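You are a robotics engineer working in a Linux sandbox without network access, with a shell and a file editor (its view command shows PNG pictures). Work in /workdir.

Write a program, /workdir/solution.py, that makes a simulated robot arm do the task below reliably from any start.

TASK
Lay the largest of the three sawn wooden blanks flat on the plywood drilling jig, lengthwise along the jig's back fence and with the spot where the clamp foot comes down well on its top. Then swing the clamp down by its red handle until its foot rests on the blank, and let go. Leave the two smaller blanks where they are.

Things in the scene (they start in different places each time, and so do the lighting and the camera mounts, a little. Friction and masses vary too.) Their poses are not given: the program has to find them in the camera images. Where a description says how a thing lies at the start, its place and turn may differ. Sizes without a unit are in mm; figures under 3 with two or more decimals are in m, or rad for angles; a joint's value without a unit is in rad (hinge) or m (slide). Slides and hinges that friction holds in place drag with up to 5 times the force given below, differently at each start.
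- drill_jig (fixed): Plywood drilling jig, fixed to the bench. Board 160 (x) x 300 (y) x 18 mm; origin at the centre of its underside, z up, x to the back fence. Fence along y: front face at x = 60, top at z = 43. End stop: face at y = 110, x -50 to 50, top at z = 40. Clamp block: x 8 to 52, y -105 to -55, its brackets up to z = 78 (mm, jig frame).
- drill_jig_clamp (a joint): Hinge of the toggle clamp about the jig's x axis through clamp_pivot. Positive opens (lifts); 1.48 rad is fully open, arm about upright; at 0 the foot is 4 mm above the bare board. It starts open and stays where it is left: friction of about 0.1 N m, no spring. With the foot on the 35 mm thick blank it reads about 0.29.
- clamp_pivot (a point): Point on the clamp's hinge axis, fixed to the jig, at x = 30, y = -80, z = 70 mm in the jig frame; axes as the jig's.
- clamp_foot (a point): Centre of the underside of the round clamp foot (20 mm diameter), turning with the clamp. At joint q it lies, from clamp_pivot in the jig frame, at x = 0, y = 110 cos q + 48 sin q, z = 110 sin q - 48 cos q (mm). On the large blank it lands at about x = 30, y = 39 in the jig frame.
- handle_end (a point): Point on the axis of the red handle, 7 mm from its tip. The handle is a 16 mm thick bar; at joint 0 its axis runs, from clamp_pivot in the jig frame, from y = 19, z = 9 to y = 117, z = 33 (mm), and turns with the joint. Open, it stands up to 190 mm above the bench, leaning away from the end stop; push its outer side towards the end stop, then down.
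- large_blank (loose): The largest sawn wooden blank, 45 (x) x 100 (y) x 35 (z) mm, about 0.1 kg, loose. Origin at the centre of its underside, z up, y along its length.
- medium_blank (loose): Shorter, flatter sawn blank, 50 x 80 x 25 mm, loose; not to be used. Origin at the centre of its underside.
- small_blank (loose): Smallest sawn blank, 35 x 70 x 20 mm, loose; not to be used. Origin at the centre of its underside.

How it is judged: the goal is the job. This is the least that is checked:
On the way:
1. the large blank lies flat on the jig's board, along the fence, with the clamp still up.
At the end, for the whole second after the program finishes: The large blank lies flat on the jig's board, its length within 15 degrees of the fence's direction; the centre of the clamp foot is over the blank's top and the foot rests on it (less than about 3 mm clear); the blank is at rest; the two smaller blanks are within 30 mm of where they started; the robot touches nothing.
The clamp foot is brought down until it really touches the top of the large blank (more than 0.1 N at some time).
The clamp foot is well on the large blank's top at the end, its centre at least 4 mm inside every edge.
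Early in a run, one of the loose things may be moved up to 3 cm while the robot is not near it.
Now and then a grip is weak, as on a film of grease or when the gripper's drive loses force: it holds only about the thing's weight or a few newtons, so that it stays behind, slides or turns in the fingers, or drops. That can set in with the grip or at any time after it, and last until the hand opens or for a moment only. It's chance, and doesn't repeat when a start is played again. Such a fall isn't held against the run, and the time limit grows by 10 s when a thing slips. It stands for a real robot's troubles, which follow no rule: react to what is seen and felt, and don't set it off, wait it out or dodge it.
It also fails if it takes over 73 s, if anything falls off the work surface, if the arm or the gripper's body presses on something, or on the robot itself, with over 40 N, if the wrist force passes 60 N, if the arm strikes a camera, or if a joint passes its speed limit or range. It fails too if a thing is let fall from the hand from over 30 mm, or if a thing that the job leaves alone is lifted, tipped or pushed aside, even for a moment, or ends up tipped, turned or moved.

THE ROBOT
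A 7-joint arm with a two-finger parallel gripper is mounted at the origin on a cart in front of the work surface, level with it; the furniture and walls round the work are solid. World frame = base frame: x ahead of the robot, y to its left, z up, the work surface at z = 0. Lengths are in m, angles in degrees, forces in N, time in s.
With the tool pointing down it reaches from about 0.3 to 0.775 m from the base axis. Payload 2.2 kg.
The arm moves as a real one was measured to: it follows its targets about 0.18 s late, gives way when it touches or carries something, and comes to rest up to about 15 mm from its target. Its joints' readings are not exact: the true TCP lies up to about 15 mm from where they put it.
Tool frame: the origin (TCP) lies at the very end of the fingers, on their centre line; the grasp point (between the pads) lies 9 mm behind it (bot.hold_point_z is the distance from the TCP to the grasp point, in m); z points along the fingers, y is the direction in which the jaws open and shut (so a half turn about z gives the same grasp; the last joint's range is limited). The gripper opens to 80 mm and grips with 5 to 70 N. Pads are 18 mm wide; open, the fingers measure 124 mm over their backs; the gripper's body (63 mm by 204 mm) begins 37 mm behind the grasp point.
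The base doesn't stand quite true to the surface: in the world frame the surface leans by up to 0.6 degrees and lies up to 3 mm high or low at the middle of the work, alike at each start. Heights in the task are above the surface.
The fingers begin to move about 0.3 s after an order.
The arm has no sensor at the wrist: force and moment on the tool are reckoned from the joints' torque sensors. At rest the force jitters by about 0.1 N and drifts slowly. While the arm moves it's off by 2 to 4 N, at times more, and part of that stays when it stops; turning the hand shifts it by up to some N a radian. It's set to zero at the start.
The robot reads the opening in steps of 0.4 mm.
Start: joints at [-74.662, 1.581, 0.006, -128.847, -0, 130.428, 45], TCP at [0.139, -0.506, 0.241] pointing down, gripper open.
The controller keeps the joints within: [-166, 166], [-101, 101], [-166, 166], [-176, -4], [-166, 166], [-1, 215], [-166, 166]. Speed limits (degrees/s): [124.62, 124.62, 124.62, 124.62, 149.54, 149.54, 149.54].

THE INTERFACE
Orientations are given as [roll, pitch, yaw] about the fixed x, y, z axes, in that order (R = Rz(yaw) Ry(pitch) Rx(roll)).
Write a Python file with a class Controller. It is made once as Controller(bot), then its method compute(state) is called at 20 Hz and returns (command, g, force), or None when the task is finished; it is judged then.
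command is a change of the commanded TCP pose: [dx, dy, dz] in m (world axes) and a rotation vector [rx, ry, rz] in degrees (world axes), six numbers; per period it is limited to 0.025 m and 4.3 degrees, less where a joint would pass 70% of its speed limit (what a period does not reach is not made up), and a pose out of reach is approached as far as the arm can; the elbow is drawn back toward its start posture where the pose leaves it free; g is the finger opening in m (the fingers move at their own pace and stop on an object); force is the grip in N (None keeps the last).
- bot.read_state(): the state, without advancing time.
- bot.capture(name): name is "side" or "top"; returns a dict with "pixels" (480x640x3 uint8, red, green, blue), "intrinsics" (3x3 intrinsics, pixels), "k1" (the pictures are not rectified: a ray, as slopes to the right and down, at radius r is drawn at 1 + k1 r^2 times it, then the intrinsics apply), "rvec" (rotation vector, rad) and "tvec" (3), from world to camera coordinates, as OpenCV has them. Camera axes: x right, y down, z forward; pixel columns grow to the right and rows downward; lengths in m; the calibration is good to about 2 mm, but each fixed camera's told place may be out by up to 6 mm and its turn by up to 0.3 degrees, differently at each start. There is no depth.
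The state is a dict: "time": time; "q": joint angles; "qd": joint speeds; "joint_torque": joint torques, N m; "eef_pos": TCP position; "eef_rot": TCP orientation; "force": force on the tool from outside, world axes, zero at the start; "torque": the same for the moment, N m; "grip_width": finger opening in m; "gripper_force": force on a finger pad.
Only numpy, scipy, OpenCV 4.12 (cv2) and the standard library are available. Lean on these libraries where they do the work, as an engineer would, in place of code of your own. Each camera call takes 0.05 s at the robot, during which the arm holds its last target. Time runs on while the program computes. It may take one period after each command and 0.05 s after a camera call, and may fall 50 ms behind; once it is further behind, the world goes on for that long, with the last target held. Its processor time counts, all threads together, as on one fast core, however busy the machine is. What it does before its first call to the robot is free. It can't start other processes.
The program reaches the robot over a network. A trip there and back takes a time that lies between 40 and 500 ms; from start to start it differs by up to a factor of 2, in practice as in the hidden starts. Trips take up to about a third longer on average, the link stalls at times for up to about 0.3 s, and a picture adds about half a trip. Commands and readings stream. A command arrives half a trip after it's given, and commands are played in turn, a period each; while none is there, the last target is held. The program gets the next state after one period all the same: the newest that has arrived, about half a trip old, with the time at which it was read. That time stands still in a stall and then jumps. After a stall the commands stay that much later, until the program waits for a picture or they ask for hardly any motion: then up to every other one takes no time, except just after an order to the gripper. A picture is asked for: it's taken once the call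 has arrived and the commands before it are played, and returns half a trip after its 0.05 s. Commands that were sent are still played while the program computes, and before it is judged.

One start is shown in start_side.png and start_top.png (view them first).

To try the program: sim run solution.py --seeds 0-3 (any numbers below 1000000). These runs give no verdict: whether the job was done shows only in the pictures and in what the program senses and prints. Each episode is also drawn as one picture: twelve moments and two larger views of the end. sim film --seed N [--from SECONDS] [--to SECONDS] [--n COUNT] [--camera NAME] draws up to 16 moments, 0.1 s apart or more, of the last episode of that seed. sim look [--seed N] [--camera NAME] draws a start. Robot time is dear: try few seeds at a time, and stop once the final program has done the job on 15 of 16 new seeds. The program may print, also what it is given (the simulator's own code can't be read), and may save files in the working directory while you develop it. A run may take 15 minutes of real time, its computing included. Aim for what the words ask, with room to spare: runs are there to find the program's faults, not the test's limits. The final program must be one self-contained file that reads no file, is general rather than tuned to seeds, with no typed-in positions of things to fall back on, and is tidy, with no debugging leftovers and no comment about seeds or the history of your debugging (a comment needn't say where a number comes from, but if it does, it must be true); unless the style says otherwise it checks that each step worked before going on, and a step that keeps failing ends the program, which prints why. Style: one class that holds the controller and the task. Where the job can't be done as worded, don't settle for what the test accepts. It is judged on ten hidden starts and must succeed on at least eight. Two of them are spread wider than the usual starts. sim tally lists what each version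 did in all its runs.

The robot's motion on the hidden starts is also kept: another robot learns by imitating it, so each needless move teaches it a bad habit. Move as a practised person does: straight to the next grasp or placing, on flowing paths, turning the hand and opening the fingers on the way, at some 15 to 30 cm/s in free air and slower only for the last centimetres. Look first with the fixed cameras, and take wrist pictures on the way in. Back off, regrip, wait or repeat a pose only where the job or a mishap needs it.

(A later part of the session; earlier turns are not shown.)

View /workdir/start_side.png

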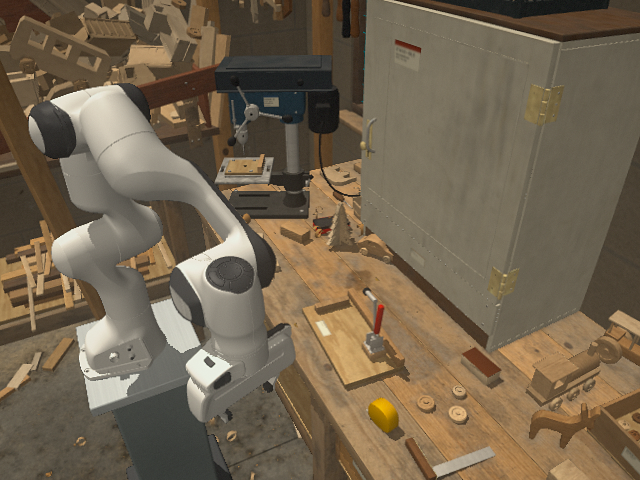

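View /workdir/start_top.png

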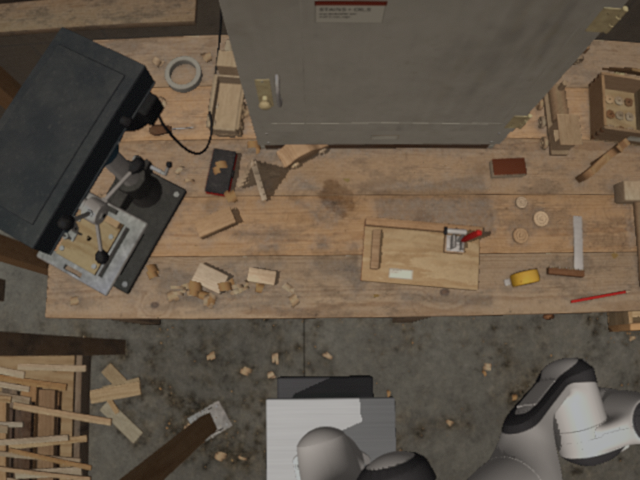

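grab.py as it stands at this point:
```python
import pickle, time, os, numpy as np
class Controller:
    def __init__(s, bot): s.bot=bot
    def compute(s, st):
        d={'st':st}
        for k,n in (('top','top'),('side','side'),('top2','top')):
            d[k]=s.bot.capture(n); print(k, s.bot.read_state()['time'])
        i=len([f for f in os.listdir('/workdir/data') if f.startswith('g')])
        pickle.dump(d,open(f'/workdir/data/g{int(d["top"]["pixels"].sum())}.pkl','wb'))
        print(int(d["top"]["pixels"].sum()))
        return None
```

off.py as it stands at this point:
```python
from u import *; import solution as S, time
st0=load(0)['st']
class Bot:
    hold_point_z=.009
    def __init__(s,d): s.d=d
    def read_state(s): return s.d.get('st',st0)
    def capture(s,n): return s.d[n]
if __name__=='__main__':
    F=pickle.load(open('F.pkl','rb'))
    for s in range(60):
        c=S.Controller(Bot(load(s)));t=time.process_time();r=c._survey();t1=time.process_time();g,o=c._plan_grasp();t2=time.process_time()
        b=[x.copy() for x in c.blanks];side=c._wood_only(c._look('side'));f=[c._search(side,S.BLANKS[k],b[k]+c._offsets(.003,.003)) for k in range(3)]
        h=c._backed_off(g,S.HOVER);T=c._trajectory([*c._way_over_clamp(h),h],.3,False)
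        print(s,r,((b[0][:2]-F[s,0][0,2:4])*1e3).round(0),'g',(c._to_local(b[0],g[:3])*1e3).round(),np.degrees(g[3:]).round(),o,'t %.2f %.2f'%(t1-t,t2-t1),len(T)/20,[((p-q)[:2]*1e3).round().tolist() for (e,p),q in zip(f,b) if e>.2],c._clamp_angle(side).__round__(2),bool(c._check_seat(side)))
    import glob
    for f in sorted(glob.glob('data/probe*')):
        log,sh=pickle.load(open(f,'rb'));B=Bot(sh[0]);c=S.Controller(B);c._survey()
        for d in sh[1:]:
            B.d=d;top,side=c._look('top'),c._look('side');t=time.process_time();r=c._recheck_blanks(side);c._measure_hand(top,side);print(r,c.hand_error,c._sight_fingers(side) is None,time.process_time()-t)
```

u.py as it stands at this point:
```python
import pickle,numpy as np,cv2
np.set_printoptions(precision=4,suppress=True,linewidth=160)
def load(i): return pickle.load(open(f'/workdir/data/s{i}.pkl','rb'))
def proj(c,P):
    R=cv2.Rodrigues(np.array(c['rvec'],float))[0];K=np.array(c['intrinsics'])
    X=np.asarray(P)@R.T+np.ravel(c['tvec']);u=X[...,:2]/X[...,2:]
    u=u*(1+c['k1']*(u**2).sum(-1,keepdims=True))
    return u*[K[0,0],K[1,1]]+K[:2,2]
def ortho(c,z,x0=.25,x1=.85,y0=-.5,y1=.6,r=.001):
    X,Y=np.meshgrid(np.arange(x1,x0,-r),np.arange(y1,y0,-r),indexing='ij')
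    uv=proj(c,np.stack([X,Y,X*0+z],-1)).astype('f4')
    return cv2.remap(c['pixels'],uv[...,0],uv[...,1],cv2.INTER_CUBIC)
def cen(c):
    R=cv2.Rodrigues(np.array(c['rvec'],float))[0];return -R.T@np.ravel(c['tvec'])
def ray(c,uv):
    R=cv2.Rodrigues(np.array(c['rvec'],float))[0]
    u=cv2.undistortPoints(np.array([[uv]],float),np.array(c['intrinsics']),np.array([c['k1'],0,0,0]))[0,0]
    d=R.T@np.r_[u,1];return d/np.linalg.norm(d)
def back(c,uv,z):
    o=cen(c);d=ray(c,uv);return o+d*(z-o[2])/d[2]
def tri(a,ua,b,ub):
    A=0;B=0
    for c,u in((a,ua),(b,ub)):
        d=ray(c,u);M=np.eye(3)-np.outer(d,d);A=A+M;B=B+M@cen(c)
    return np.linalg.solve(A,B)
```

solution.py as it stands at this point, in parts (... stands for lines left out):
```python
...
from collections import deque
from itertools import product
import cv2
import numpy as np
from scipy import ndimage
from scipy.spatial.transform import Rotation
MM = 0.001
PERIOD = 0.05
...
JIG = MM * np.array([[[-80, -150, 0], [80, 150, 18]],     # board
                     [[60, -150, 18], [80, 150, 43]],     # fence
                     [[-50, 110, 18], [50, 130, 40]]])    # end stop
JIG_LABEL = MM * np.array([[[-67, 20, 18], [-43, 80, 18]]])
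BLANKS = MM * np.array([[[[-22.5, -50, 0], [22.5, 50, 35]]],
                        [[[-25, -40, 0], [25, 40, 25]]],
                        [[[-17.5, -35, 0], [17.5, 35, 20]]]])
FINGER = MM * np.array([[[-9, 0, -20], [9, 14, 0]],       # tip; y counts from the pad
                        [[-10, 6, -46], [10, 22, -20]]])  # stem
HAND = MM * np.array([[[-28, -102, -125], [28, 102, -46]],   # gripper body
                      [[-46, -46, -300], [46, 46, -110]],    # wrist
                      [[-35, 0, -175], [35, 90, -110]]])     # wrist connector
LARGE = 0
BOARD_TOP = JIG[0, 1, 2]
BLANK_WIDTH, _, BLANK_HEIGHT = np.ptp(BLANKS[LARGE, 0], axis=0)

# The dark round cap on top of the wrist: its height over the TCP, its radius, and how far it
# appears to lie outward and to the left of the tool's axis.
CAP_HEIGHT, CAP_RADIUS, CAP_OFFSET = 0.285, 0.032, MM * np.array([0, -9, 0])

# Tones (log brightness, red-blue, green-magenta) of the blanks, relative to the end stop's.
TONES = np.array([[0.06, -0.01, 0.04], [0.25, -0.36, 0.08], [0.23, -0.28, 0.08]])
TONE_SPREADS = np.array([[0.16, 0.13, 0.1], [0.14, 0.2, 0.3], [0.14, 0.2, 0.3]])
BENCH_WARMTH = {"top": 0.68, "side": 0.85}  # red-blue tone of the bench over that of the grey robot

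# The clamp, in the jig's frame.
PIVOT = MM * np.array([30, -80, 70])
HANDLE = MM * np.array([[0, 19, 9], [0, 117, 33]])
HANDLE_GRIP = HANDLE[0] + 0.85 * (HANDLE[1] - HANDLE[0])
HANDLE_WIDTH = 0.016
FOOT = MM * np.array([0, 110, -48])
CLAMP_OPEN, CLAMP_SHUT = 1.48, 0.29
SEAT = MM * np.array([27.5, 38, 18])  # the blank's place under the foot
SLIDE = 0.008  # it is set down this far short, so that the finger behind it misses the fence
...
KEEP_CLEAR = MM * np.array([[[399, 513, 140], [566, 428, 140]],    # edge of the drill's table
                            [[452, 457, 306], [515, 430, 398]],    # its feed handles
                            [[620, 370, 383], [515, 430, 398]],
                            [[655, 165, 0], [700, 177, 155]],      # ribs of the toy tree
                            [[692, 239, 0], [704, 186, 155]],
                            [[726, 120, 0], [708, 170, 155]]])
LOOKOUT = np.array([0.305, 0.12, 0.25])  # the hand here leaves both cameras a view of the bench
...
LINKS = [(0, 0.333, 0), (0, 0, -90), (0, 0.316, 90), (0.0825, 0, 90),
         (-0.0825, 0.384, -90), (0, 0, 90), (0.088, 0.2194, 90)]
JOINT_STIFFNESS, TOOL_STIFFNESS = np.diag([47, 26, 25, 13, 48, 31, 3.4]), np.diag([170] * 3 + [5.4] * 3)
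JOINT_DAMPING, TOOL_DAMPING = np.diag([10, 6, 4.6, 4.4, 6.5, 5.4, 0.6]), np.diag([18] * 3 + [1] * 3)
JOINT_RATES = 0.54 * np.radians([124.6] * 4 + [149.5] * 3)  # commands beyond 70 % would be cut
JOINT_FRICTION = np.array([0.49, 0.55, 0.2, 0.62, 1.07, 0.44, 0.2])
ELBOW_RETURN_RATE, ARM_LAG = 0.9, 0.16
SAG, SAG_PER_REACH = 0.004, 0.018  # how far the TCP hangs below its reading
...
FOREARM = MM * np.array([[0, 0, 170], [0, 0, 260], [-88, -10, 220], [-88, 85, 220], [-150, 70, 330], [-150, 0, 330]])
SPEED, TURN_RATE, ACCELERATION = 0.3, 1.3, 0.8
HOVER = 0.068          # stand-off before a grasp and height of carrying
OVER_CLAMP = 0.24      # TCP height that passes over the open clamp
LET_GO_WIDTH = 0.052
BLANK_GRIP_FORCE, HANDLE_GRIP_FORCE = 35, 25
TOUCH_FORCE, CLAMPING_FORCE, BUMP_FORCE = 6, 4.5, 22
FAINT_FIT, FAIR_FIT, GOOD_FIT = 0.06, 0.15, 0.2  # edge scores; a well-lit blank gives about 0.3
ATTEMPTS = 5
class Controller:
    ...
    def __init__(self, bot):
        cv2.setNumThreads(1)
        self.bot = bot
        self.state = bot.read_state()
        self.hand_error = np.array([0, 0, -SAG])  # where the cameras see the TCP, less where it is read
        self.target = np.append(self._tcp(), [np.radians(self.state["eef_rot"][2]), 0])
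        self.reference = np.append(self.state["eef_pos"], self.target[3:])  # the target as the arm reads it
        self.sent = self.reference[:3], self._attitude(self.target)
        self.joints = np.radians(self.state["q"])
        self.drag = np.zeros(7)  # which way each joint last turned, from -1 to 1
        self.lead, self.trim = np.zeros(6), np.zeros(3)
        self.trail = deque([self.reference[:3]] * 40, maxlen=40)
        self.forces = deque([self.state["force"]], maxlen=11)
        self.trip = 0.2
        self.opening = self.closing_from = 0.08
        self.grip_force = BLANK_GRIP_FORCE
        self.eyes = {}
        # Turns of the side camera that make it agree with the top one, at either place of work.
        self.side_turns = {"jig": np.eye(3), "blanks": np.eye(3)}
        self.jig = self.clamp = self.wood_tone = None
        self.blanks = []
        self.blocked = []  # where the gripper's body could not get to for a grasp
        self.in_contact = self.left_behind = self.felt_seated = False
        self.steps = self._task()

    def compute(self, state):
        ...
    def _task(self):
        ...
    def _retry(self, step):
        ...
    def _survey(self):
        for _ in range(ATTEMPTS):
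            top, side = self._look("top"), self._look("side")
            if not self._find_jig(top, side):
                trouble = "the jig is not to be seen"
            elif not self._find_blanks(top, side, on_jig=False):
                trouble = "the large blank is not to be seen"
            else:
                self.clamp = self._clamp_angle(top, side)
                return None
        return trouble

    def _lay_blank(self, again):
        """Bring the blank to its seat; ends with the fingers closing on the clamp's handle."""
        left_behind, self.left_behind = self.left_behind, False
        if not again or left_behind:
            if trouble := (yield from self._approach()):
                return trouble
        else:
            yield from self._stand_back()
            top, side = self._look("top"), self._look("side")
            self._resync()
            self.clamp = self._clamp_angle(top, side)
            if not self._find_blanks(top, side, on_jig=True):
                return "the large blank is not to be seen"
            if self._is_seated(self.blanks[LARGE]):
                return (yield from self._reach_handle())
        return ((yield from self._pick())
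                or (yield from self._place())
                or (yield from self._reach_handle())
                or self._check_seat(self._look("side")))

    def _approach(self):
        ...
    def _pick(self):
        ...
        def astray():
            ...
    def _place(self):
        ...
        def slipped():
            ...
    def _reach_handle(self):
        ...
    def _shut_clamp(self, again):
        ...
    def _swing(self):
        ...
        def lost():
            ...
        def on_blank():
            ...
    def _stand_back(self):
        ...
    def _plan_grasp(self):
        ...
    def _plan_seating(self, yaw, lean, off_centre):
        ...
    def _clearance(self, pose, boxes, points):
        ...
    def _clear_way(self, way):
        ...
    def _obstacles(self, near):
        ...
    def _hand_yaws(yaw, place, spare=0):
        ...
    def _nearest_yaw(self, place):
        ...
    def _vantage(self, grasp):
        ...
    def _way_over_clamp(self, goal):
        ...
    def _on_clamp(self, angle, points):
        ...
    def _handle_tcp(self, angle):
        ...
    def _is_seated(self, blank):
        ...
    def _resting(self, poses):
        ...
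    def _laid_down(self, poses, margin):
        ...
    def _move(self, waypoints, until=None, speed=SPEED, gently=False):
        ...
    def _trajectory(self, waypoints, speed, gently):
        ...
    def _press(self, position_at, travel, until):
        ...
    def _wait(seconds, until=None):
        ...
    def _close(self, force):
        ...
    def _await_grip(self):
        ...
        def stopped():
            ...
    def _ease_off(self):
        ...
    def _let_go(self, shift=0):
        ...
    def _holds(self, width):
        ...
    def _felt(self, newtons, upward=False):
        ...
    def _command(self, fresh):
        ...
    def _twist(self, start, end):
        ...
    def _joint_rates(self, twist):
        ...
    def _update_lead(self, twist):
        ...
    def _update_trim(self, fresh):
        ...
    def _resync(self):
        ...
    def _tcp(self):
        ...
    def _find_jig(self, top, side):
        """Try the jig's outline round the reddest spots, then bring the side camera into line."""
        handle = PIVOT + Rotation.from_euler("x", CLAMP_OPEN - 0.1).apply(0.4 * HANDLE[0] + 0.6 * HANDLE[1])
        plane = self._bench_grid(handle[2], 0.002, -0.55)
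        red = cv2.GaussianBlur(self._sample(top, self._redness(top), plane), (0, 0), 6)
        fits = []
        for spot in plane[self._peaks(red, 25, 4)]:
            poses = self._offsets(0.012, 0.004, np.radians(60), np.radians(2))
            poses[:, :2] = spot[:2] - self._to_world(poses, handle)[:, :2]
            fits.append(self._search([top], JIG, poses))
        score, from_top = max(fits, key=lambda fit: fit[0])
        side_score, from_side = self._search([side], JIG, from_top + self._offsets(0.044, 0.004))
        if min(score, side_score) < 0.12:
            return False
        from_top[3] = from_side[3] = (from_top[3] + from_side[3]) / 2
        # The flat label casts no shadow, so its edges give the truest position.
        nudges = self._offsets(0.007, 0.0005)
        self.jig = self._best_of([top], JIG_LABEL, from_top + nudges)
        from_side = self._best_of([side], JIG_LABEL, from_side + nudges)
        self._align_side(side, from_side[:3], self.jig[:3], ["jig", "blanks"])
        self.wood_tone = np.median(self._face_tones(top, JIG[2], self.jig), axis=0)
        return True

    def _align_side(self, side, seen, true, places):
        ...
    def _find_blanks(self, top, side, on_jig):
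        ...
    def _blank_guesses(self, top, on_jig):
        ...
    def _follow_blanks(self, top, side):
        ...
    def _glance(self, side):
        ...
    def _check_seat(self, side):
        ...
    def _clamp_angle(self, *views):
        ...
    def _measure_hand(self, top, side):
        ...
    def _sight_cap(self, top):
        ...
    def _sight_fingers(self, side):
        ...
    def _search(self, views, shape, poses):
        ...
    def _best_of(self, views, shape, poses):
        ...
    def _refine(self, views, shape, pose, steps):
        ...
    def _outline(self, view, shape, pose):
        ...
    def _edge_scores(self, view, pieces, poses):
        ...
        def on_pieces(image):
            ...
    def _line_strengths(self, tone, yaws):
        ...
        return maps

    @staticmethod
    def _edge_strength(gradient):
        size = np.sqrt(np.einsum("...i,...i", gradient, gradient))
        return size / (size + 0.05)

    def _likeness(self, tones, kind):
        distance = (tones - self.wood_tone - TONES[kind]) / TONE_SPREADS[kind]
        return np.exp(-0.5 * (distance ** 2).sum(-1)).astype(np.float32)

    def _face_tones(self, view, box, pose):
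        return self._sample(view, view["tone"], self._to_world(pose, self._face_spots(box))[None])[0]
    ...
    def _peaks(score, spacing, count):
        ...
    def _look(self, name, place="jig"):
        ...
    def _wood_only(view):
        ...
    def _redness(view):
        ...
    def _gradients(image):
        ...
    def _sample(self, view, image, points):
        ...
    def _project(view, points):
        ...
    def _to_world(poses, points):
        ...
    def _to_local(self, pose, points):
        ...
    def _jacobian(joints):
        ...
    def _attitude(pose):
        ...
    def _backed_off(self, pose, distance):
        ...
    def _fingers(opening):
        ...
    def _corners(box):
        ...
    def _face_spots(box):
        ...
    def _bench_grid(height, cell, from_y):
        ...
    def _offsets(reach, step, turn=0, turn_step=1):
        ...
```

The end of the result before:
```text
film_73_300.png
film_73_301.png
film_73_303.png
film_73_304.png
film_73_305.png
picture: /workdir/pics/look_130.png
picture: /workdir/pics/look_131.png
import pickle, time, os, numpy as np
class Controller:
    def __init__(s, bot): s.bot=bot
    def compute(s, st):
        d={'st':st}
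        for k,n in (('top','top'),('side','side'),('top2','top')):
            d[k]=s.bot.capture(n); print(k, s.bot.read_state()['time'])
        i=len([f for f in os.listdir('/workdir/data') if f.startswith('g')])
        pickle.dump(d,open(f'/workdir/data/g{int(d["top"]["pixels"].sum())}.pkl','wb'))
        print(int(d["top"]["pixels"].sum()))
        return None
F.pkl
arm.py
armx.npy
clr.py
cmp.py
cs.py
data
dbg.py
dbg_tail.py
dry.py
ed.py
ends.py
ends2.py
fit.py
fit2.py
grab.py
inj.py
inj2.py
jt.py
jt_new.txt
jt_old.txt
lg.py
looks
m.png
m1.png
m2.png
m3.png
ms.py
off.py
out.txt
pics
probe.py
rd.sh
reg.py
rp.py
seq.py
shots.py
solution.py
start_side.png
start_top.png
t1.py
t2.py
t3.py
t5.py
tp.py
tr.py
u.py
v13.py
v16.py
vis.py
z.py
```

```bash
cd /workdir && n=$(sim run grab.py --seeds 302 | grep -E '^ +[0-9]{6,}' | tr -d ' '); mv data/g$n.pkl data/s302.pkl; ls looks | head -3; cat reg.py; cat > sv.py <<'E'
from off import *; from solution import *; import sys
def survey(d,show=False):
    c=S.Controller(Bot(d));top,side=c._look('top'),c._look('side');ok=c._find_jig(top,side);w=c._wood_only(side);F=[]
    for g in next(c._blank_guesses(top,False)):
        e,p=c._search([top,w],BLANKS[0],g+c._offsets(.024,.004,.07,.07));iv=c._sample(w,w['wood'],c._to_world(p,c._outline(w,BLANKS[0],p))).mean();T=c._face_tones(top,BLANKS[0,0],p);col=c._likeness(T,0).mean()
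        F.append(np.r_[2*e/(1+iv)+.3*col,e,iv,col,p[[0,1,3]],g[[0,1,3]],np.median(T,0)-c.wood_tone])
    return c,ok,np.array(F),top,side
if __name__=='__main__':
    c,ok,F,top,side=survey(load(int(sys.argv[1])));print(ok,c.jig,c.wood_tone);print(F.round(3));r=[]
    for v in(top,side):
        m=cv2.resize(v['rgb'][...,::-1].astype('u1'),None,fx=3,fy=3,interpolation=cv2.INTER_CUBIC)
        for sh,p in[(JIG,c.jig)]+[(BLANKS[0],np.array([f[4],f[5],0,f[6],0,0])) for f in F]:
            for u in c._project(v,c._to_world(p,c._outline(v,sh,p))).reshape(-1,2): cv2.circle(m,((u+.5)*3).astype(int).tolist(),1,(0,255,0),-1)
        r.append(m[400:1100,450:1400])
    cv2.imwrite('m.png',np.hstack(r))
E
python3 sv.py 302
```

View /workdir/m.png

```text
side_0.png
side_1.png
side_10.png
from u import *
ref=load(1); sift=cv2.SIFT_create(contrastThreshold=.015)
def feat(im):
    k,d=sift.detectAndCompute(cv2.cvtColor(im,cv2.COLOR_RGB2GRAY),None); return np.array([p.pt for p in k]),d
R={}
for n in('top','side'):
    p,d=feat(ref[n]['pixels']);P=np.array([back(ref[n],q,0) for q in p]);m=(P[:,0]>.34)&(P[:,0]<.82)&(abs(P[:,1])<.8);R[n]=P[m],d[m]
for s in range(60):
    o={}
    for n in('top','side'):
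        im=cv2.imread(f'looks/{n}_{s}.png')[...,::-1].copy();p,d=feat(im)
        mm=[a for a,b in cv2.BFMatcher().knnMatch(R[n][1],d,k=2) if a.distance<.75*b.distance]
        c=dict(ref[n]);c['pixels']=im
        P=R[n][0][[a.queryIdx for a in mm]];q=p[[a.trainIdx for a in mm]]
        from scipy.optimize import least_squares
        H,inl=cv2.findHomography(proj(c,P),q,cv2.RANSAC,1.5);inl=inl.ravel()>0
        r0=np.ravel(c['rvec']);c0=cen(c)
        def mk(x):
            e=dict(c);e['rvec']=r0+x[:3];e['tvec']=-cv2.Rodrigues(e['rvec'])[0]@(c0+x[3:]);return e
        x=least_squares(lambda x:np.r_[(proj(mk(x),P[inl])-q[inl]).ravel()/.4,x[3:]/.015],np.zeros(6),loss='soft_l1').x
        o[n]=mk(x)
        if s<6: print(s,n,inl.sum(),cen(o[n])-cen(load(s)[n]),back(o[n],proj(load(s)[n],[.5,.1,0]),0)-[.5,.1,0],(im-load(s)[n]['pixels'].astype(float)).std())
    if s>=6: pickle.dump(o,open(f'data/s{s}.pkl','wb'))
True [ 0.5893 -0.234   0.      0.1925  0.      0.    ] [4.963  0.9693 0.1665]
[[ 0.193  0.031  0.652  0.519  0.569  0.379  0.082  0.585  0.366  0.     0.022 -0.11   0.023]
 [ 0.309  0.104  0.607  0.596  0.538  0.389  0.044  0.538  0.388  0.     0.032 -0.096  0.079]
 [ 0.23   0.059  1.     0.57   0.522  0.055  0.009  0.535  0.076  0.105 -0.019 -0.031  0.012]
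 [ 0.224  0.132  0.916  0.29   0.673  0.205  0.096  0.643  0.181  0.    -0.123 -0.073 -0.038]
 [ 0.208  0.041  0.922  0.55   0.647  0.217  1.73   0.623  0.203  1.676  0.001 -0.044  0.038]]
```

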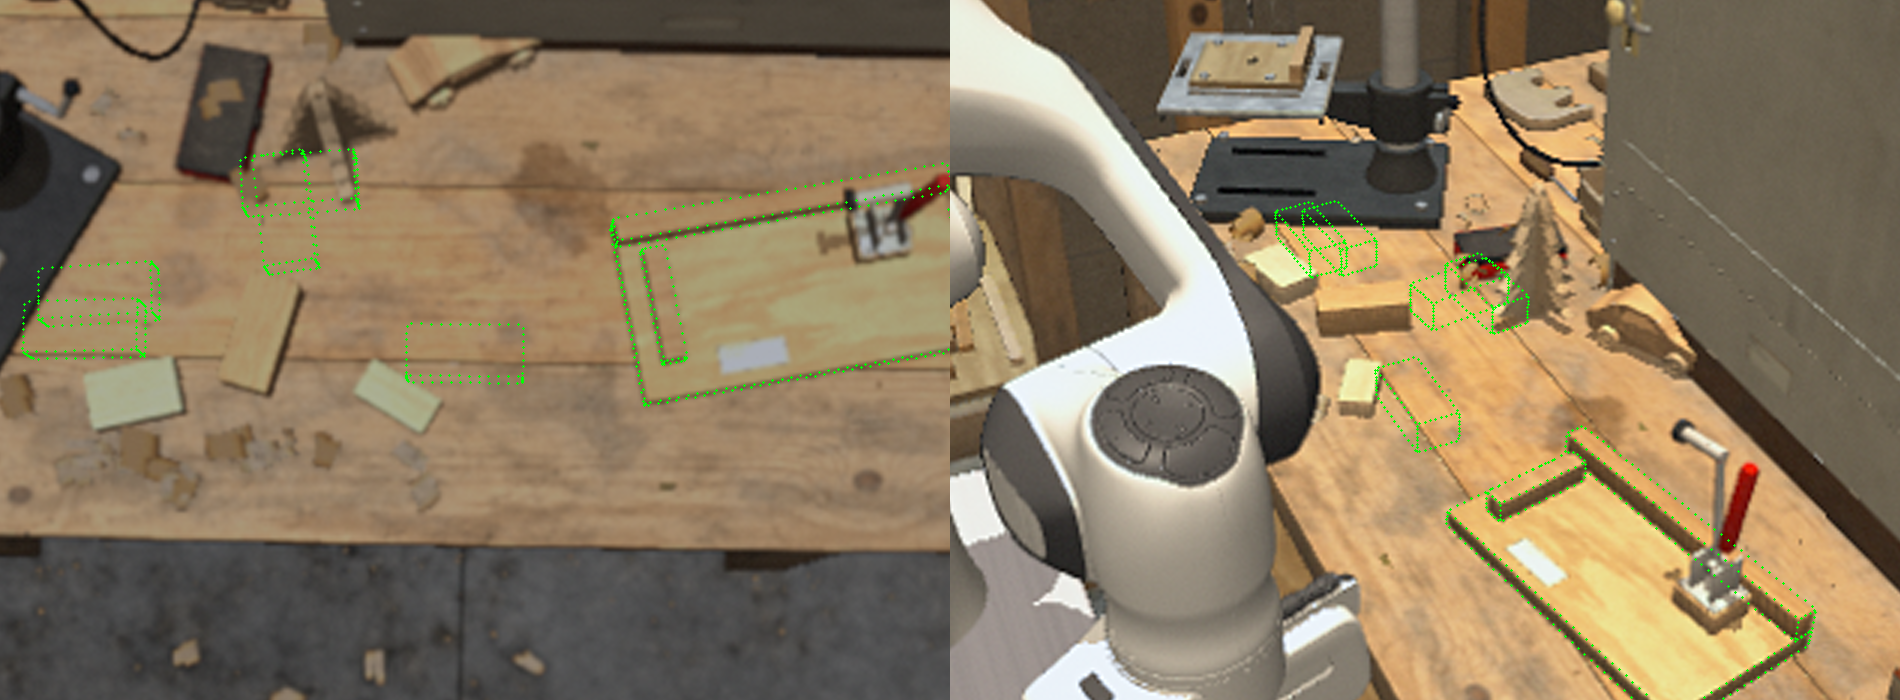

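```bash
cd /workdir && time (for s in $(seq 400 559); do for n in top side; do f=$(sim look --seed $s --camera $n | awk '{print $2}'); cp $f looks/${n}_$s.png; done; done); sed 's/for s in range(60)/for s in range(400,560)/' reg.py > reg2.py; python3 reg2.py; nproc; ls data | grep -c '^s'
```

```text
4
221

real	8m34.059s
user	0m9.493s
sys	0m2.662s
```

```bash
cd /workdir && cat > big.py <<'E'
from off import *; from solution import *; from multiprocessing import Pool
SEEDS=[*range(60),302,*range(400,560)]
def guesses(c,top,kind,ws,n):
    cell,yaws=.0025,np.radians(np.arange(0,180,6));plane=c._bench_grid(.03,cell,c.jig[1]-.1);tone=c._sample(top,top['tone'],plane);lines=c._line_strengths(tone,yaws)
    allowed=(abs(c._to_local(c.jig,plane)[...,:2])>JIG[0,1,:2]+.01).any(2);hw,hl,_=BLANKS[kind,0,1];like=cv2.blur(c._likeness(tone,kind),(5,5))
    rim=np.array([*product((-.4,.4),(-1,1),[0]),*product((-1,1),(-.67,0,.67),[0])]);E,C=np.zeros((2,len(yaws),*like.shape),'f4')
    for i,yaw in enumerate(yaws):
        for sh,l in zip(c._to_world([0,0,0,yaw],rim*[hw,hl,0])[:,:2]/cell,abs(rim[:,0])==1):
            E[i]+=np.roll(lines[(i+l*15)%30],np.round(sh).astype(int),(1,0));C[i]+=np.roll(like,np.round(.65*sh).astype(int),(1,0))
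    for w in ws:
        sc=E+w*C;yield np.array([[*plane[at][:2],0,yaws[sc[:,at[0],at[1]].argmax()],0,0] for at in zip(*c._peaks(sc.max(0)*allowed,11,n))])
def one(s):
    c=S.Controller(Bot(load(s)));top,side=c._look('top'),c._look('side');ok=c._find_jig(top,side)
    if not ok: return None
    w=c._wood_only(side);O=[]
    for k in range(3):
      F=[]
      for G in guesses(c,top,k,(.7,.25,0),8):
        for g in G:
            e,p=c._search([top,w],BLANKS[k],g+c._offsets(.024 if k==0 else .004,.004,.07,.07));iv=c._sample(w,w['wood'],c._to_world(p,c._outline(w,BLANKS[k],p))).mean();T=c._face_tones(top,BLANKS[k,0],p)
            F.append(np.r_[2*e/(1+iv),c._likeness(T,k).mean(),p[[0,1,3]],np.median(T,0)-c.wood_tone,iv])
      O.append(np.reshape(F,(3,8,-1)))
    return np.array(O),c.jig
if __name__=='__main__':
    with Pool(4) as p: R=dict(zip(SEEDS,p.map(one,SEEDS)))
    pickle.dump(R,open('B.pkl','wb'))
E
OMP_NUM_THREADS=1 python3 big.py; cat > an.py <<'E'
from u import *
R=pickle.load(open('B.pkl','rb'));print('nojig',[s for s in R if R[s] is None]);T=[[],[],[]];M=[]
for s,r in R.items():
    if r is None: continue
    tk=[]
    for k,F in enumerate(r[0]):
        sc=F[...,0]+.3*F[...,1]-sum(np.linalg.norm(F[...,2:4]-t,axis=-1)<.038 for t in tk);b=F.reshape(-1,9)[sc.argmax()];tk.append(b[2:4]);d=np.linalg.norm(F[...,2:4]-b[2:4],axis=-1)
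        rank=[int(np.argmax(x)) if x.any() else 9 for x in d<.005];nx=np.max(sc[d>.03],initial=0);T[k].append(b)
        if k==0:M.append([sc.max(),nx])
        if rank[0]>2 or sc.max()-nx<.08 or (k==0 and (sc.max()<.43 or rank[1]>2)): print(s,k,rank,'%.2f next %.2f'%(sc.max(),nx),b.round(2))
for t in T: t=np.array(t);print(t.mean(0).round(3),t.std(0).round(3),t.min(0).round(2),t.max(0).round(2),sep='\n');print()
print(np.percentile(M,[0,1,5,50,95,99,100],axis=0).T)
E
python3 an.py
```

```text
nojig []
2 2 [9, 0, 9] 0.49 next 0.43 [ 0.26  0.76  0.43  0.16 -0.05  0.2  -0.23  0.01  0.03]
3 0 [0, 0, 9] 0.46 next 0.39 [0.17 0.96 0.55 0.18 2.09 0.07 0.02 0.03 1.  ]
4 2 [0, 0, 9] 0.37 next 0.31 [ 0.25  0.41  0.44  0.35  2.98  0.16 -0.43  0.17  0.  ]
18 2 [1, 0, 9] 0.41 next 0.37 [ 0.21  0.68  0.41  0.28  2.76  0.24 -0.24  0.01  0.  ]
19 2 [1, 0, 9] 0.33 next 0.27 [ 0.2   0.44  0.43  0.34  0.19  0.04 -0.13  0.02  0.  ]
41 2 [1, 5, 9] 0.35 next 0.30 [ 0.22  0.41  0.41  0.35  0.47  0.04 -0.08  0.02  0.  ]
46 1 [0, 0, 1] 0.49 next 0.41 [ 0.31  0.61  0.43  0.29 -0.02  0.23 -0.44  0.09  0.  ]
47 2 [1, 2, 9] 0.36 next 0.30 [ 0.23  0.44  0.41  0.33 -0.07  0.06 -0.15  0.03  0.  ]
50 1 [0, 1, 9] 0.43 next 0.41 [ 0.25  0.57  0.42  0.36  2.93  0.19 -0.26  0.01  0.09]
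52 2 [5, 2, 9] 0.35 next 0.30 [ 0.21  0.49  0.43  0.35  2.75  0.15 -0.12  0.02  0.13]
54 2 [1, 9, 9] 0.34 next 0.30 [ 0.2   0.48  0.41  0.36  2.91  0.08 -0.25  0.07  0.  ]
302 0 [1, 2, 9] 0.31 next 0.30 [ 0.13  0.6   0.54  0.39  0.04  0.03 -0.1   0.08  0.61]
414 0 [0, 2, 9] 0.31 next 0.27 [ 0.13  0.61  0.52  0.41  0.04  0.02 -0.06  0.07  0.65]
414 2 [2, 9, 9] 0.32 next 0.29 [ 0.28  0.14  0.43  0.36  2.85  0.01 -0.41  0.17  0.12]
418 2 [1, 5, 9] 0.37 next 0.35 [ 0.21  0.54  0.41  0.34  0.19  0.14 -0.21  0.04  0.  ]
438 2 [1, 9, 9] 0.41 next 0.34 [ 0.28  0.44  0.42  0.28  0.12  0.07 -0.28  0.1   0.  ]
444 2 [0, 0, 9] 0.37 next 0.35 [ 0.24  0.44  0.41  0.33  0.66  0.18 -0.31  0.11  0.  ]
455 2 [9, 0, 5] 0.42 next 0.31 [0.33 0.3  0.42 0.33 2.95 0.03 0.03 0.04 0.  ]
461 0 [1, 0, 0] 0.31 next 0.28 [ 0.29  0.06  0.71  0.28  1.41 -0.19 -0.68 -0.09  0.75]
461 1 [9, 1, 1] 0.34 next 0.31 [ 0.33  0.01  0.59  0.26  2.93  0.68 -0.35  0.02  1.  ]
461 2 [2, 4, 9] 0.34 next 0.30 [ 0.18  0.55  0.77  0.23  1.59  0.34 -0.22 -0.02  1.  ]
465 2 [0, 0, 9] 0.37 next 0.30 [ 0.24  0.44  0.44  0.36  2.81  0.18 -0.4   0.14  0.  ]
467 0 [3, 0, 0] 0.30 next 0.29 [ 0.28  0.08  0.7   0.28  1.41 -0.26 -0.7  -0.1   0.72]
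467 1 [9, 2, 1] 0.35 next 0.33 [ 0.34  0.03  0.6   0.25  0.09  0.63 -0.41  0.02  1.  ]
467 2 [0, 9, 9] 0.38 next 0.34 [ 0.16  0.71  0.69  0.23  0.15  0.26 -0.21 -0.01  0.9 ]
473 2 [9, 1, 9] 0.39 next 0.29 [ 0.23  0.55  0.42  0.31  3.11  0.15 -0.22  0.02  0.  ]
488 0 [9, 0, 0] 0.28 next 0.25 [ 0.27  0.04  0.71  0.28  1.43 -0.1  -0.68 -0.09  0.73]
488 2 [9, 2, 1] 0.30 next 0.29 [ 0.3   0.    0.45  0.35  0.21  0.77 -0.24  0.02  0.28]
494 2 [0, 0, 9] 0.38 next 0.30 [ 0.26  0.39  0.43  0.28  2.74  0.17 -0.36  0.14  0.  ]
505 0 [0, 6, 9] 0.53 next 0.35 [0.25 0.96 0.57 0.32 2.31 0.07 0.01 0.03 1.  ]
509 2 [0, 0, 3] 0.44 next 0.38 [ 0.3   0.49  0.43  0.33  0.12  0.17 -0.22  0.08  0.  ]
510 0 [0, 0, 2] 0.41 next 0.28 [0.14 0.9  0.57 0.18 1.65 0.07 0.02 0.02 1.  ]
510 2 [9, 6, 2] 0.31 next 0.29 [ 0.31  0.    0.68  0.29  2.97 -0.55 -0.52 -0.14  0.5 ]
545 0 [9, 1, 1] 0.34 next 0.29 [ 0.32  0.07  0.42  0.26  2.93  0.43 -0.02  0.06  0.02]
545 1 [6, 9, 9] 0.36 next 0.35 [ 0.19  0.58  0.37  0.25  3.07  0.38 -0.31 -0.    0.  ]
545 2 [1, 0, 9] 0.41 next 0.41 [ 0.22  0.66  0.44  0.14  2.86  0.27 -0.23  0.02  0.65]
554 2 [1, 6, 9] 0.32 next 0.28 [ 0.21  0.35  0.42  0.35  0.4  -0.02 -0.11  0.01  0.  ]
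[ 0.268  0.919  0.498  0.228  1.534  0.068 -0.004  0.028  0.696]
[0.037 0.131 0.055 0.09  0.917 0.041 0.082 0.02  0.326]
[ 0.13  0.04  0.4   0.03 -0.06 -0.26 -0.7  -0.1   0.  ]
[0.35 0.98 0.71 0.43 3.08 0.43 0.04 0.13 1.  ]

[ 0.333  0.817  0.492  0.24   1.223  0.244 -0.394  0.035  0.567]
[0.045 0.172 0.071 0.082 1.285 0.046 0.073 0.057 0.401]
[ 0.19  0.01  0.37 -0.   -0.14  0.15 -0.66 -0.01  0.  ]
[ 0.42  0.96  0.61  0.39  3.07  0.68 -0.26  0.22  1.  ]

[ 0.302  0.773  0.485  0.233  1.365  0.212 -0.291  0.055  0.509]
[0.051 0.195 0.075 0.081 1.296 0.08  0.089 0.067 0.422]
[ 0.16  0.    0.38  0.05 -0.11 -0.55 -0.57 -0.14  0.  ]
[0.41 0.95 0.77 0.4  3.11 0.77 0.03 0.26 1.  ]

[[0.2787 0.3069 0.4711 0.5523 0.6039 0.6193 0.6274]
 [0.2486 0.27   0.2898 0.3267 0.3827 0.4127 0.4292]]
```

```bash
cd /workdir && cat > sw.py <<'E'
from off import *; from solution import *; import sys
r=[]
for s in sys.argv[2:]:
    c=S.Controller(Bot(load(int(s))));top,side=c._look('top'),c._look('side');c._find_jig(top,side);c._find_blanks(top,side,False);print(s,c.jig[[0,1,3]],c.wood_tone)
    m=cv2.resize(top['rgb'][...,::-1].astype('u1'),None,fx=2,fy=2,interpolation=cv2.INTER_CUBIC)
    for (sh,p),col in zip([(JIG,c.jig),*zip(BLANKS,c.blanks)],[(0,255,255),(0,255,0),(255,0,0),(0,0,255)]):
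        for u in c._project(top,c._to_world(p,c._outline(top,sh,p))).reshape(-1,2)[::2]: cv2.circle(m,((u+.5)*2).astype(int).tolist(),1,col,-1)
    m=m[300:680,260:920].copy();cv2.putText(m,s,(5,28),0,1,(0,255,0),2);r.append(m)
while len(r)%3:r.append(r[0]*0)
cv2.imwrite(sys.argv[1],np.vstack([np.hstack(r[i:i+3]) for i in range(0,len(r),3)]))
E
python3 sw.py m.png 302 414 461 467 488 545 510 455 3
```

View /workdir/m.png

```text
302 [ 0.5893 -0.234   0.1925] [4.963  0.9693 0.1665]
414 [ 0.5306 -0.0988  0.1589] [4.9495 0.9045 0.1512]
461 [ 0.6152 -0.1763  0.1373] [4.3944 0.8243 0.0583]
467 [ 0.5836 -0.2017  0.1001] [4.5143 0.9061 0.0948]
488 [ 0.5687 -0.1935  0.151 ] [4.2904 0.7333 0.0442]
545 [ 0.583  -0.1605  0.4405] [4.5395 0.8908 0.0535]
510 [ 0.5884 -0.1672  0.1094] [4.8084 0.8421 0.0901]
455 [ 0.5866 -0.1351  0.4608] [4.8435 0.7828 0.056 ]
3 [ 0.4967 -0.1861  0.2094] [4.871  0.801  0.0505]
```

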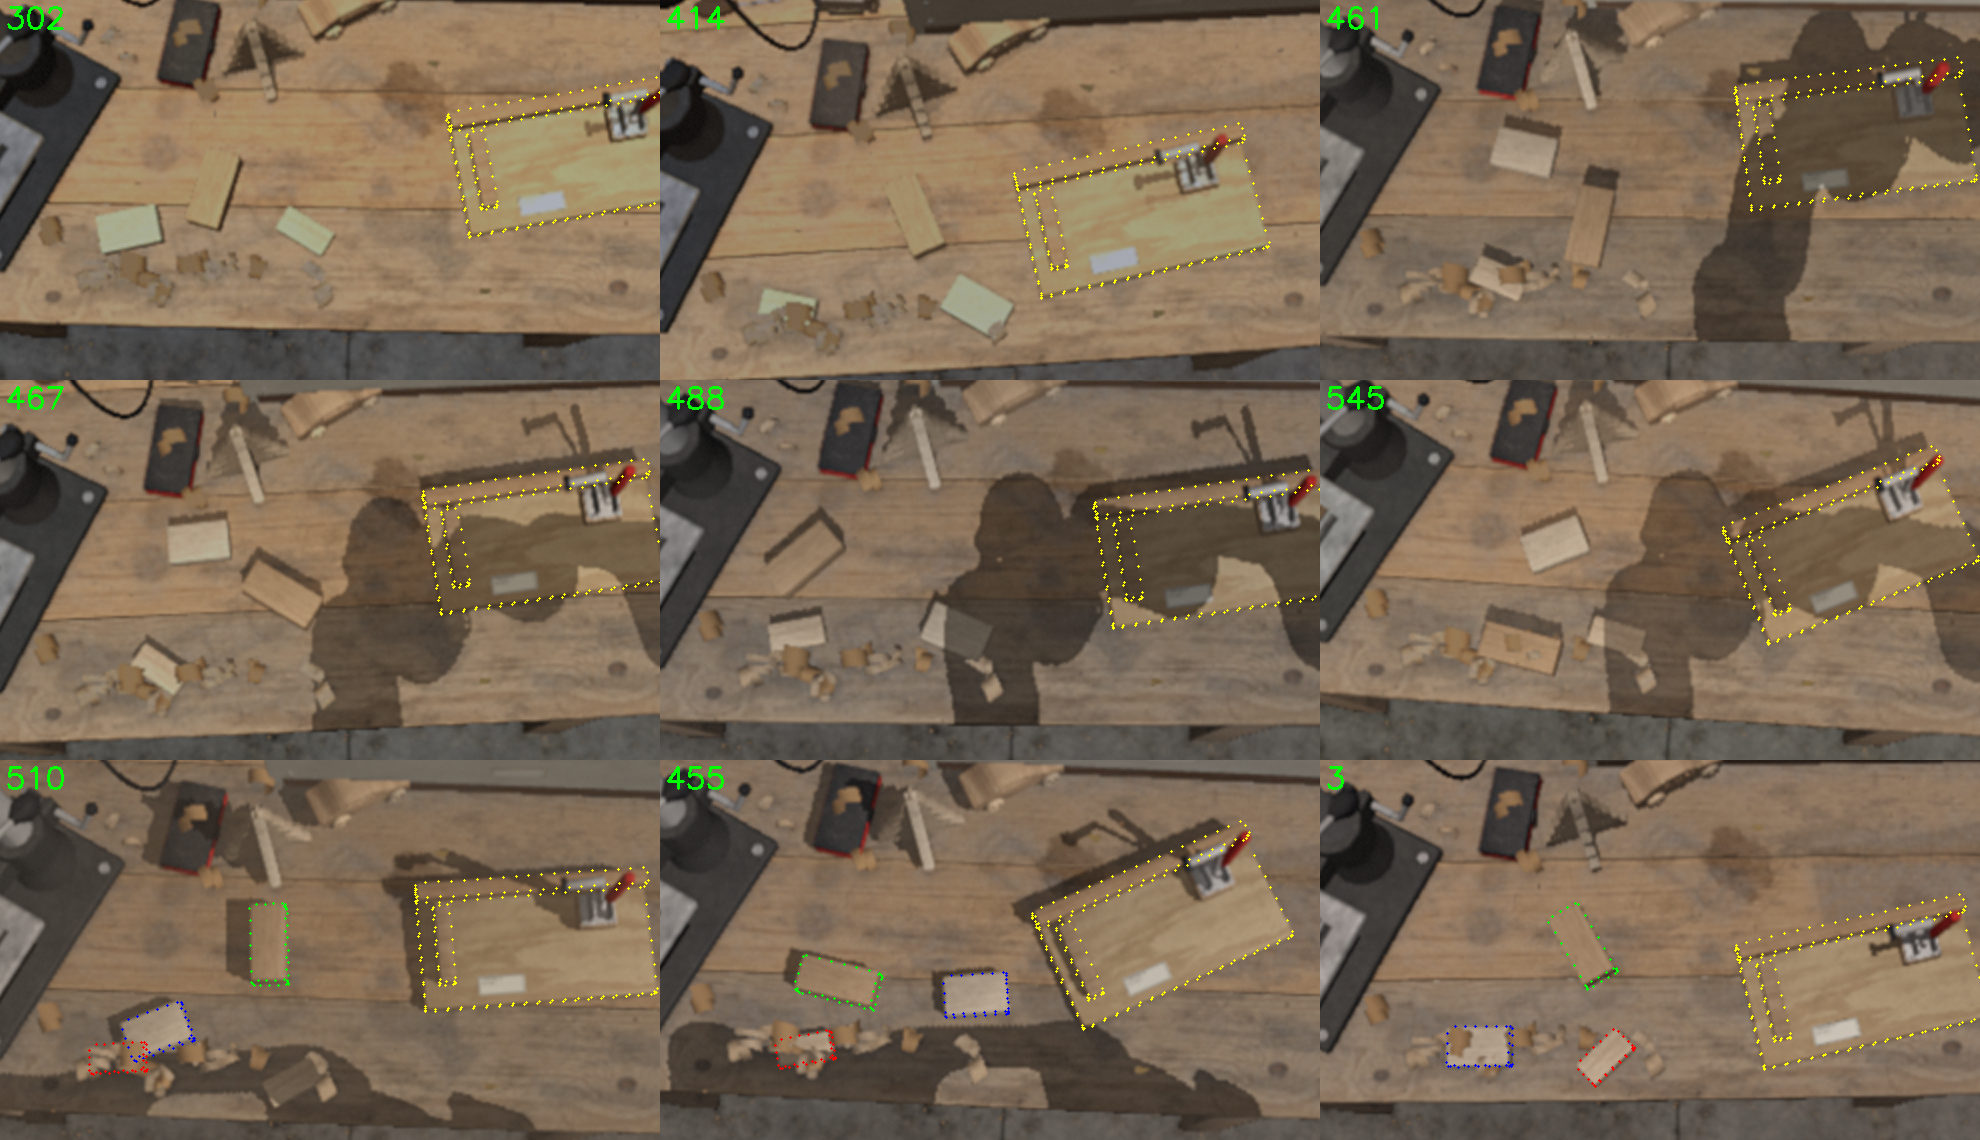

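```bash
cd /workdir && cat > tn.py <<'E'
from off import *; from solution import *
R=pickle.load(open('B.pkl','rb'));X=[];TR={}
man={302:(215,188),414:(915-660,212),461:(1590-1320,225),467:(283,595-380),488:(808-660,560-380),545:(1518-1320,648-380)}
for s,(O,jig) in R.items():
    d=load(s);c=S.Controller(Bot(d));top=c._look('top');c.jig=jig
    P=[F.reshape(-1,9)[(F[...,0]+.3*F[...,1]).argmax()] for F in O];P=[np.array([b[2],b[3],0,b[4],0,0]) for b in P]
    if s in man:
        side=c._look('side');c._find_jig(top,side);p=back(d['top'],(np.array(man[s])+[260,300])/2,.035)
        e,P[0]=max((c._search([top,c._wood_only(side)],BLANKS[0],np.r_[p[:2],0,a,0,0]+c._offsets(.008,.004,.07,.07)) for a in np.arange(0,3.14,.15)),key=lambda f:f[0]);print(s,e,P[0])
    TR[s]=P
    B=c._sample(top,top['tone'],c._bench_grid(0,.01,-.4)[:80,20:34]).reshape(-1,3);lit=np.median(B[B[:,0]>np.percentile(B[:,0],60)],0)
    X.append(np.r_[s,lit,np.concatenate([np.median(c._face_tones(top,BLANKS[k,0],P[k]),0)-lit for k in range(3)])])
X=np.array(X);pickle.dump(TR,open('TR.pkl','wb'));np.save('X.npy',X)
print(X[np.isin(X[:,0],list(man))][:,:7].round(2));print(np.percentile(X[:,1:],[0,2,16,50,84,98,100],axis=0).round(2));print(X[np.argsort(-X[:,6])[:12]].round(2))
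E
OMP_NUM_THREADS=1 python3 tn.py
```

```text
302 0.30699753225286974 [0.5361 0.2327 0.     1.306  0.     0.    ]
414 0.26613224915944955 [0.5405 0.1928 0.     1.936  0.     0.    ]
461 0.22024813770591872 [0.4892 0.1713 0.     1.39   0.     0.    ]
467 0.27529713935473976 [0.5208 0.1466 0.     2.55   0.     0.    ]
488 0.21745795686966254 [0.5491 0.3405 0.     0.736  0.     0.    ]
545 0.16476514139736204 [0.4184 0.2605 0.     2.932  0.     0.    ]
[[302.     5.02   0.8    0.36  -0.01   0.04  -0.04]
 [414.     4.99   0.8    0.28   0.01  -0.     0.01]
 [461.     4.87   0.82   0.09   0.02   0.02   0.02]
 [467.     4.94   0.86   0.13   0.03   0.03   0.01]
 [488.     4.84   0.71   0.06   0.06   0.04   0.02]
 [545.     4.92   0.81   0.08   0.05   0.06   0.03]]
[[ 4.8   0.68  0.06 -0.05 -0.04 -0.07 -0.26 -0.55 -0.1  -0.69 -0.68 -0.14]
 [ 4.84  0.7   0.07 -0.03  0.   -0.06  0.12 -0.52 -0.1  -0.08 -0.44 -0.09]
 [ 4.89  0.75  0.09 -0.02  0.02 -0.06  0.15 -0.43 -0.08  0.12 -0.34 -0.07]
 [ 4.94  0.81  0.12  0.01  0.04 -0.    0.18 -0.34 -0.02  0.16 -0.24 -0.01]
 [ 5.    0.88  0.18  0.03  0.06  0.02  0.2  -0.31  0.05  0.19 -0.2   0.08]
 [ 5.04  0.94  0.21  0.05  0.07  0.03  0.22 -0.28  0.12  0.21 -0.15  0.16]
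 [ 5.07  1.    0.36  0.06  0.08  0.07  0.24 -0.22  0.15  0.22  0.07  0.2 ]]
[[ 24.     5.     0.76   0.12   0.02  -0.03   0.07   0.16  -0.55   0.05   0.14  -0.48   0.12]
 [521.     4.99   0.82   0.19   0.02  -0.04   0.06   0.15  -0.54   0.11   0.15  -0.48   0.15]
 [545.     4.92   0.81   0.08   0.05   0.06   0.03  -0.    -0.22  -0.03  -0.12  -0.14  -0.  ]
 [ 32.     4.97   0.73   0.1    0.02   0.     0.03   0.17  -0.54   0.09   0.15  -0.45   0.14]
 [ 51.     4.93   0.91   0.13   0.02   0.01   0.03   0.17  -0.53   0.15   0.16  -0.46   0.2 ]
 [423.     5.     0.78   0.12   0.02   0.01   0.03   0.16  -0.5    0.12   0.13  -0.41   0.16]
 [  4.     5.02   0.8    0.13   0.02   0.01   0.03   0.17  -0.52   0.13   0.12  -0.39   0.14]
 [457.     4.8    0.78   0.1    0.04   0.06   0.03   0.24  -0.3   -0.     0.19  -0.17   0.01]
 [488.     4.84   0.71   0.06   0.06   0.04   0.02  -0.26  -0.3   -0.01  -0.69  -0.68  -0.14]
 [453.     4.9    0.92   0.12   0.03   0.01   0.02   0.15  -0.46   0.11   0.14  -0.41   0.17]
 [ 25.     4.93   0.82   0.08   0.04   0.04   0.02   0.21  -0.31  -0.01   0.2   -0.21   0.  ]
 [413.     4.92   0.76   0.07   0.04   0.03   0.02   0.22  -0.34  -0.01   0.21  -0.24  -0.  ]]
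```

```bash
cd /workdir && python3 - <<'E'
s=open('solution.py').read()
def rep(a,b):
    global s
    assert s.count(a)==1,a
    s=s.replace(a,b)
rep("relative to the end stop's.","relative to the lit bench's.")
rep("[[0.06, -0.01, 0.04], [0.25, -0.36, 0.08], [0.23, -0.28, 0.08]]","[[0.01, 0.03, 0], [0.18, -0.37, 0], [0.16, -0.27, 0]]")
rep("""        self.wood_tone = np.median(self._face_tones(top, JIG[2], self.jig), axis=0)
""","")
rep("""            top, side = self._look("top"), self._look("side")
            if not self._find_jig""","""            top, side = self._look("top"), self._look("side")
            self.bench_tone = self._lit_bench_tone(top)
            if not self._find_jig""")
s=s.replace("self.wood_tone","self.bench_tone")
rep("""    def _likeness(""","""    def _lit_bench_tone(self, top):
        tones = self._sample(top, top["tone"], self._bench_grid(0, 0.01, -0.4)[:80, 20:34]).reshape(-1, 3)
        return np.median(tones[tones[:, 0] >= np.percentile(tones[:, 0], 60)], axis=0)

    def _likeness(""")
open('solution.py','w').write(s)
E
sed -i "s/;ok=c._find_jig/;c.bench_tone=c._lit_bench_tone(top);ok=c._find_jig/;s/;c._find_jig/;c.bench_tone=c._lit_bench_tone(top);c._find_jig/;s/wood_tone/bench_tone/g" big.py sw.py; OMP_NUM_THREADS=1 python3 big.py; python3 an.py
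```

```text
nojig []
2 0 [0, 0, 9] 0.43 next 0.35 [ 0.21  0.74  0.55  0.31  0.67 -0.03  0.07 -0.06  1.  ]
2 2 [1, 0, 9] 0.46 next 0.40 [ 0.26  0.67  0.43  0.16  3.09  0.1  -0.18 -0.08  0.03]
4 2 [0, 0, 9] 0.38 next 0.31 [ 0.25  0.44  0.44  0.35  2.98  0.12 -0.39  0.14  0.  ]
9 2 [9, 3, 9] 0.41 next 0.28 [ 0.23  0.61  0.44  0.33  0.77  0.15 -0.28  0.05  0.04]
10 0 [0, 0, 9] 0.40 next 0.25 [ 0.17  0.77  0.46  0.3   1.13 -0.02  0.06 -0.06  0.48]
18 2 [1, 0, 9] 0.42 next 0.37 [ 0.21  0.68  0.41  0.28  2.76  0.18 -0.22 -0.02  0.  ]
19 2 [1, 0, 9] 0.33 next 0.27 [ 0.2   0.46  0.43  0.34  0.19 -0.   -0.11  0.01  0.  ]
32 0 [1, 3, 9] 0.52 next 0.36 [0.25 0.9  0.57 0.24 0.38 0.02 0.   0.03 1.  ]
41 2 [1, 5, 9] 0.34 next 0.30 [ 0.22  0.39  0.41  0.35  0.47 -0.03 -0.05 -0.06  0.  ]
47 2 [1, 2, 9] 0.35 next 0.30 [ 0.23  0.4   0.41  0.33 -0.07 -0.02 -0.1  -0.03  0.  ]
50 1 [0, 1, 9] 0.42 next 0.39 [ 0.25  0.55  0.42  0.36  2.93  0.12 -0.23 -0.01  0.09]
52 2 [2, 3, 9] 0.33 next 0.30 [ 0.21  0.42  0.43  0.35  2.75  0.03 -0.08 -0.    0.13]
54 2 [1, 9, 9] 0.36 next 0.30 [ 0.2   0.53  0.41  0.36  2.92  0.05 -0.24  0.06  0.  ]
414 2 [1, 1, 9] 0.37 next 0.29 [ 0.28  0.29  0.43  0.36  2.85 -0.03 -0.3   0.04  0.12]
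418 2 [1, 5, 9] 0.37 next 0.35 [ 0.21  0.52  0.41  0.34  0.19  0.06 -0.17 -0.05  0.  ]
438 2 [1, 9, 9] 0.42 next 0.34 [ 0.28  0.46  0.42  0.28  0.12  0.01 -0.25  0.03  0.  ]
444 2 [0, 0, 9] 0.38 next 0.35 [ 0.24  0.45  0.41  0.34  0.65  0.12 -0.28  0.1   0.  ]
455 2 [9, 0, 5] 0.41 next 0.31 [ 0.33  0.27  0.42  0.33  2.95 -0.05  0.07 -0.05  0.  ]
457 2 [1, 1, 9] 0.40 next 0.34 [ 0.22  0.59  0.41  0.21  0.22  0.19 -0.17  0.01  0.  ]
473 2 [9, 1, 9] 0.40 next 0.29 [ 0.23  0.57  0.42  0.31  3.11  0.1  -0.19 -0.    0.  ]
488 1 [2, 0, 0] 0.33 next 0.33 [ 0.33  0.    0.7   0.29  1.31 -0.67 -0.68 -0.13  0.67]
505 0 [0, 9, 9] 0.50 next 0.30 [ 0.25  0.83  0.57  0.32  2.31 -0.02  0.06 -0.05  1.  ]
509 2 [1, 0, 3] 0.44 next 0.37 [ 0.3   0.48  0.43  0.33  3.26  0.09 -0.18 -0.01  0.  ]
510 0 [0, 0, 2] 0.37 next 0.27 [ 0.14  0.78  0.57  0.18  1.65 -0.01  0.05 -0.06  1.  ]
510 2 [9, 6, 2] 0.31 next 0.28 [ 0.31  0.    0.68  0.29  2.97 -0.63 -0.49 -0.21  0.5 ]
512 0 [0, 0, 9] 0.46 next 0.40 [ 0.23  0.75  0.45  0.2   1.74 -0.02  0.04 -0.07  0.3 ]
513 0 [0, 0, 9] 0.50 next 0.42 [ 0.24  0.86  0.59  0.33  0.19  0.01  0.04 -0.04  0.87]
545 2 [4, 5, 9] 0.32 next 0.30 [ 0.22  0.34  0.44  0.14  2.86 -0.12 -0.14 -0.    0.65]
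554 2 [1, 7, 9] 0.31 next 0.28 [ 0.21  0.34  0.42  0.35  0.4  -0.09 -0.08 -0.06  0.  ]
[ 0.269  0.887  0.496  0.226  1.551  0.008  0.04  -0.017  0.7  ]
[0.035 0.082 0.05  0.089 0.91  0.022 0.019 0.034 0.328]
[ 0.14  0.66  0.4   0.03 -0.06 -0.05 -0.04 -0.07  0.  ]
[0.35 0.98 0.63 0.43 3.08 0.05 0.08 0.07 1.  ]

[ 0.334  0.843  0.494  0.241  1.204  0.173 -0.362 -0.012  0.571]
[0.044 0.131 0.071 0.081 1.276 0.063 0.069 0.06  0.4  ]
[ 0.22  0.    0.39 -0.   -0.14 -0.67 -0.68 -0.13  0.  ]
[ 0.42  0.98  0.7   0.39  3.06  0.24 -0.22  0.15  1.  ]

[ 0.303  0.782  0.482  0.234  1.395  0.145 -0.257  0.009  0.501]
[0.049 0.172 0.072 0.081 1.303 0.076 0.083 0.067 0.423]
[ 0.19  0.    0.38  0.05 -0.13 -0.63 -0.49 -0.21  0.  ]
[0.41 0.96 0.68 0.4  3.26 0.22 0.07 0.2  1.  ]

[[0.3734 0.4324 0.4615 0.5403 0.5952 0.6164 0.627 ]
 [0.2385 0.2542 0.2684 0.3266 0.3821 0.419  0.4284]]
```

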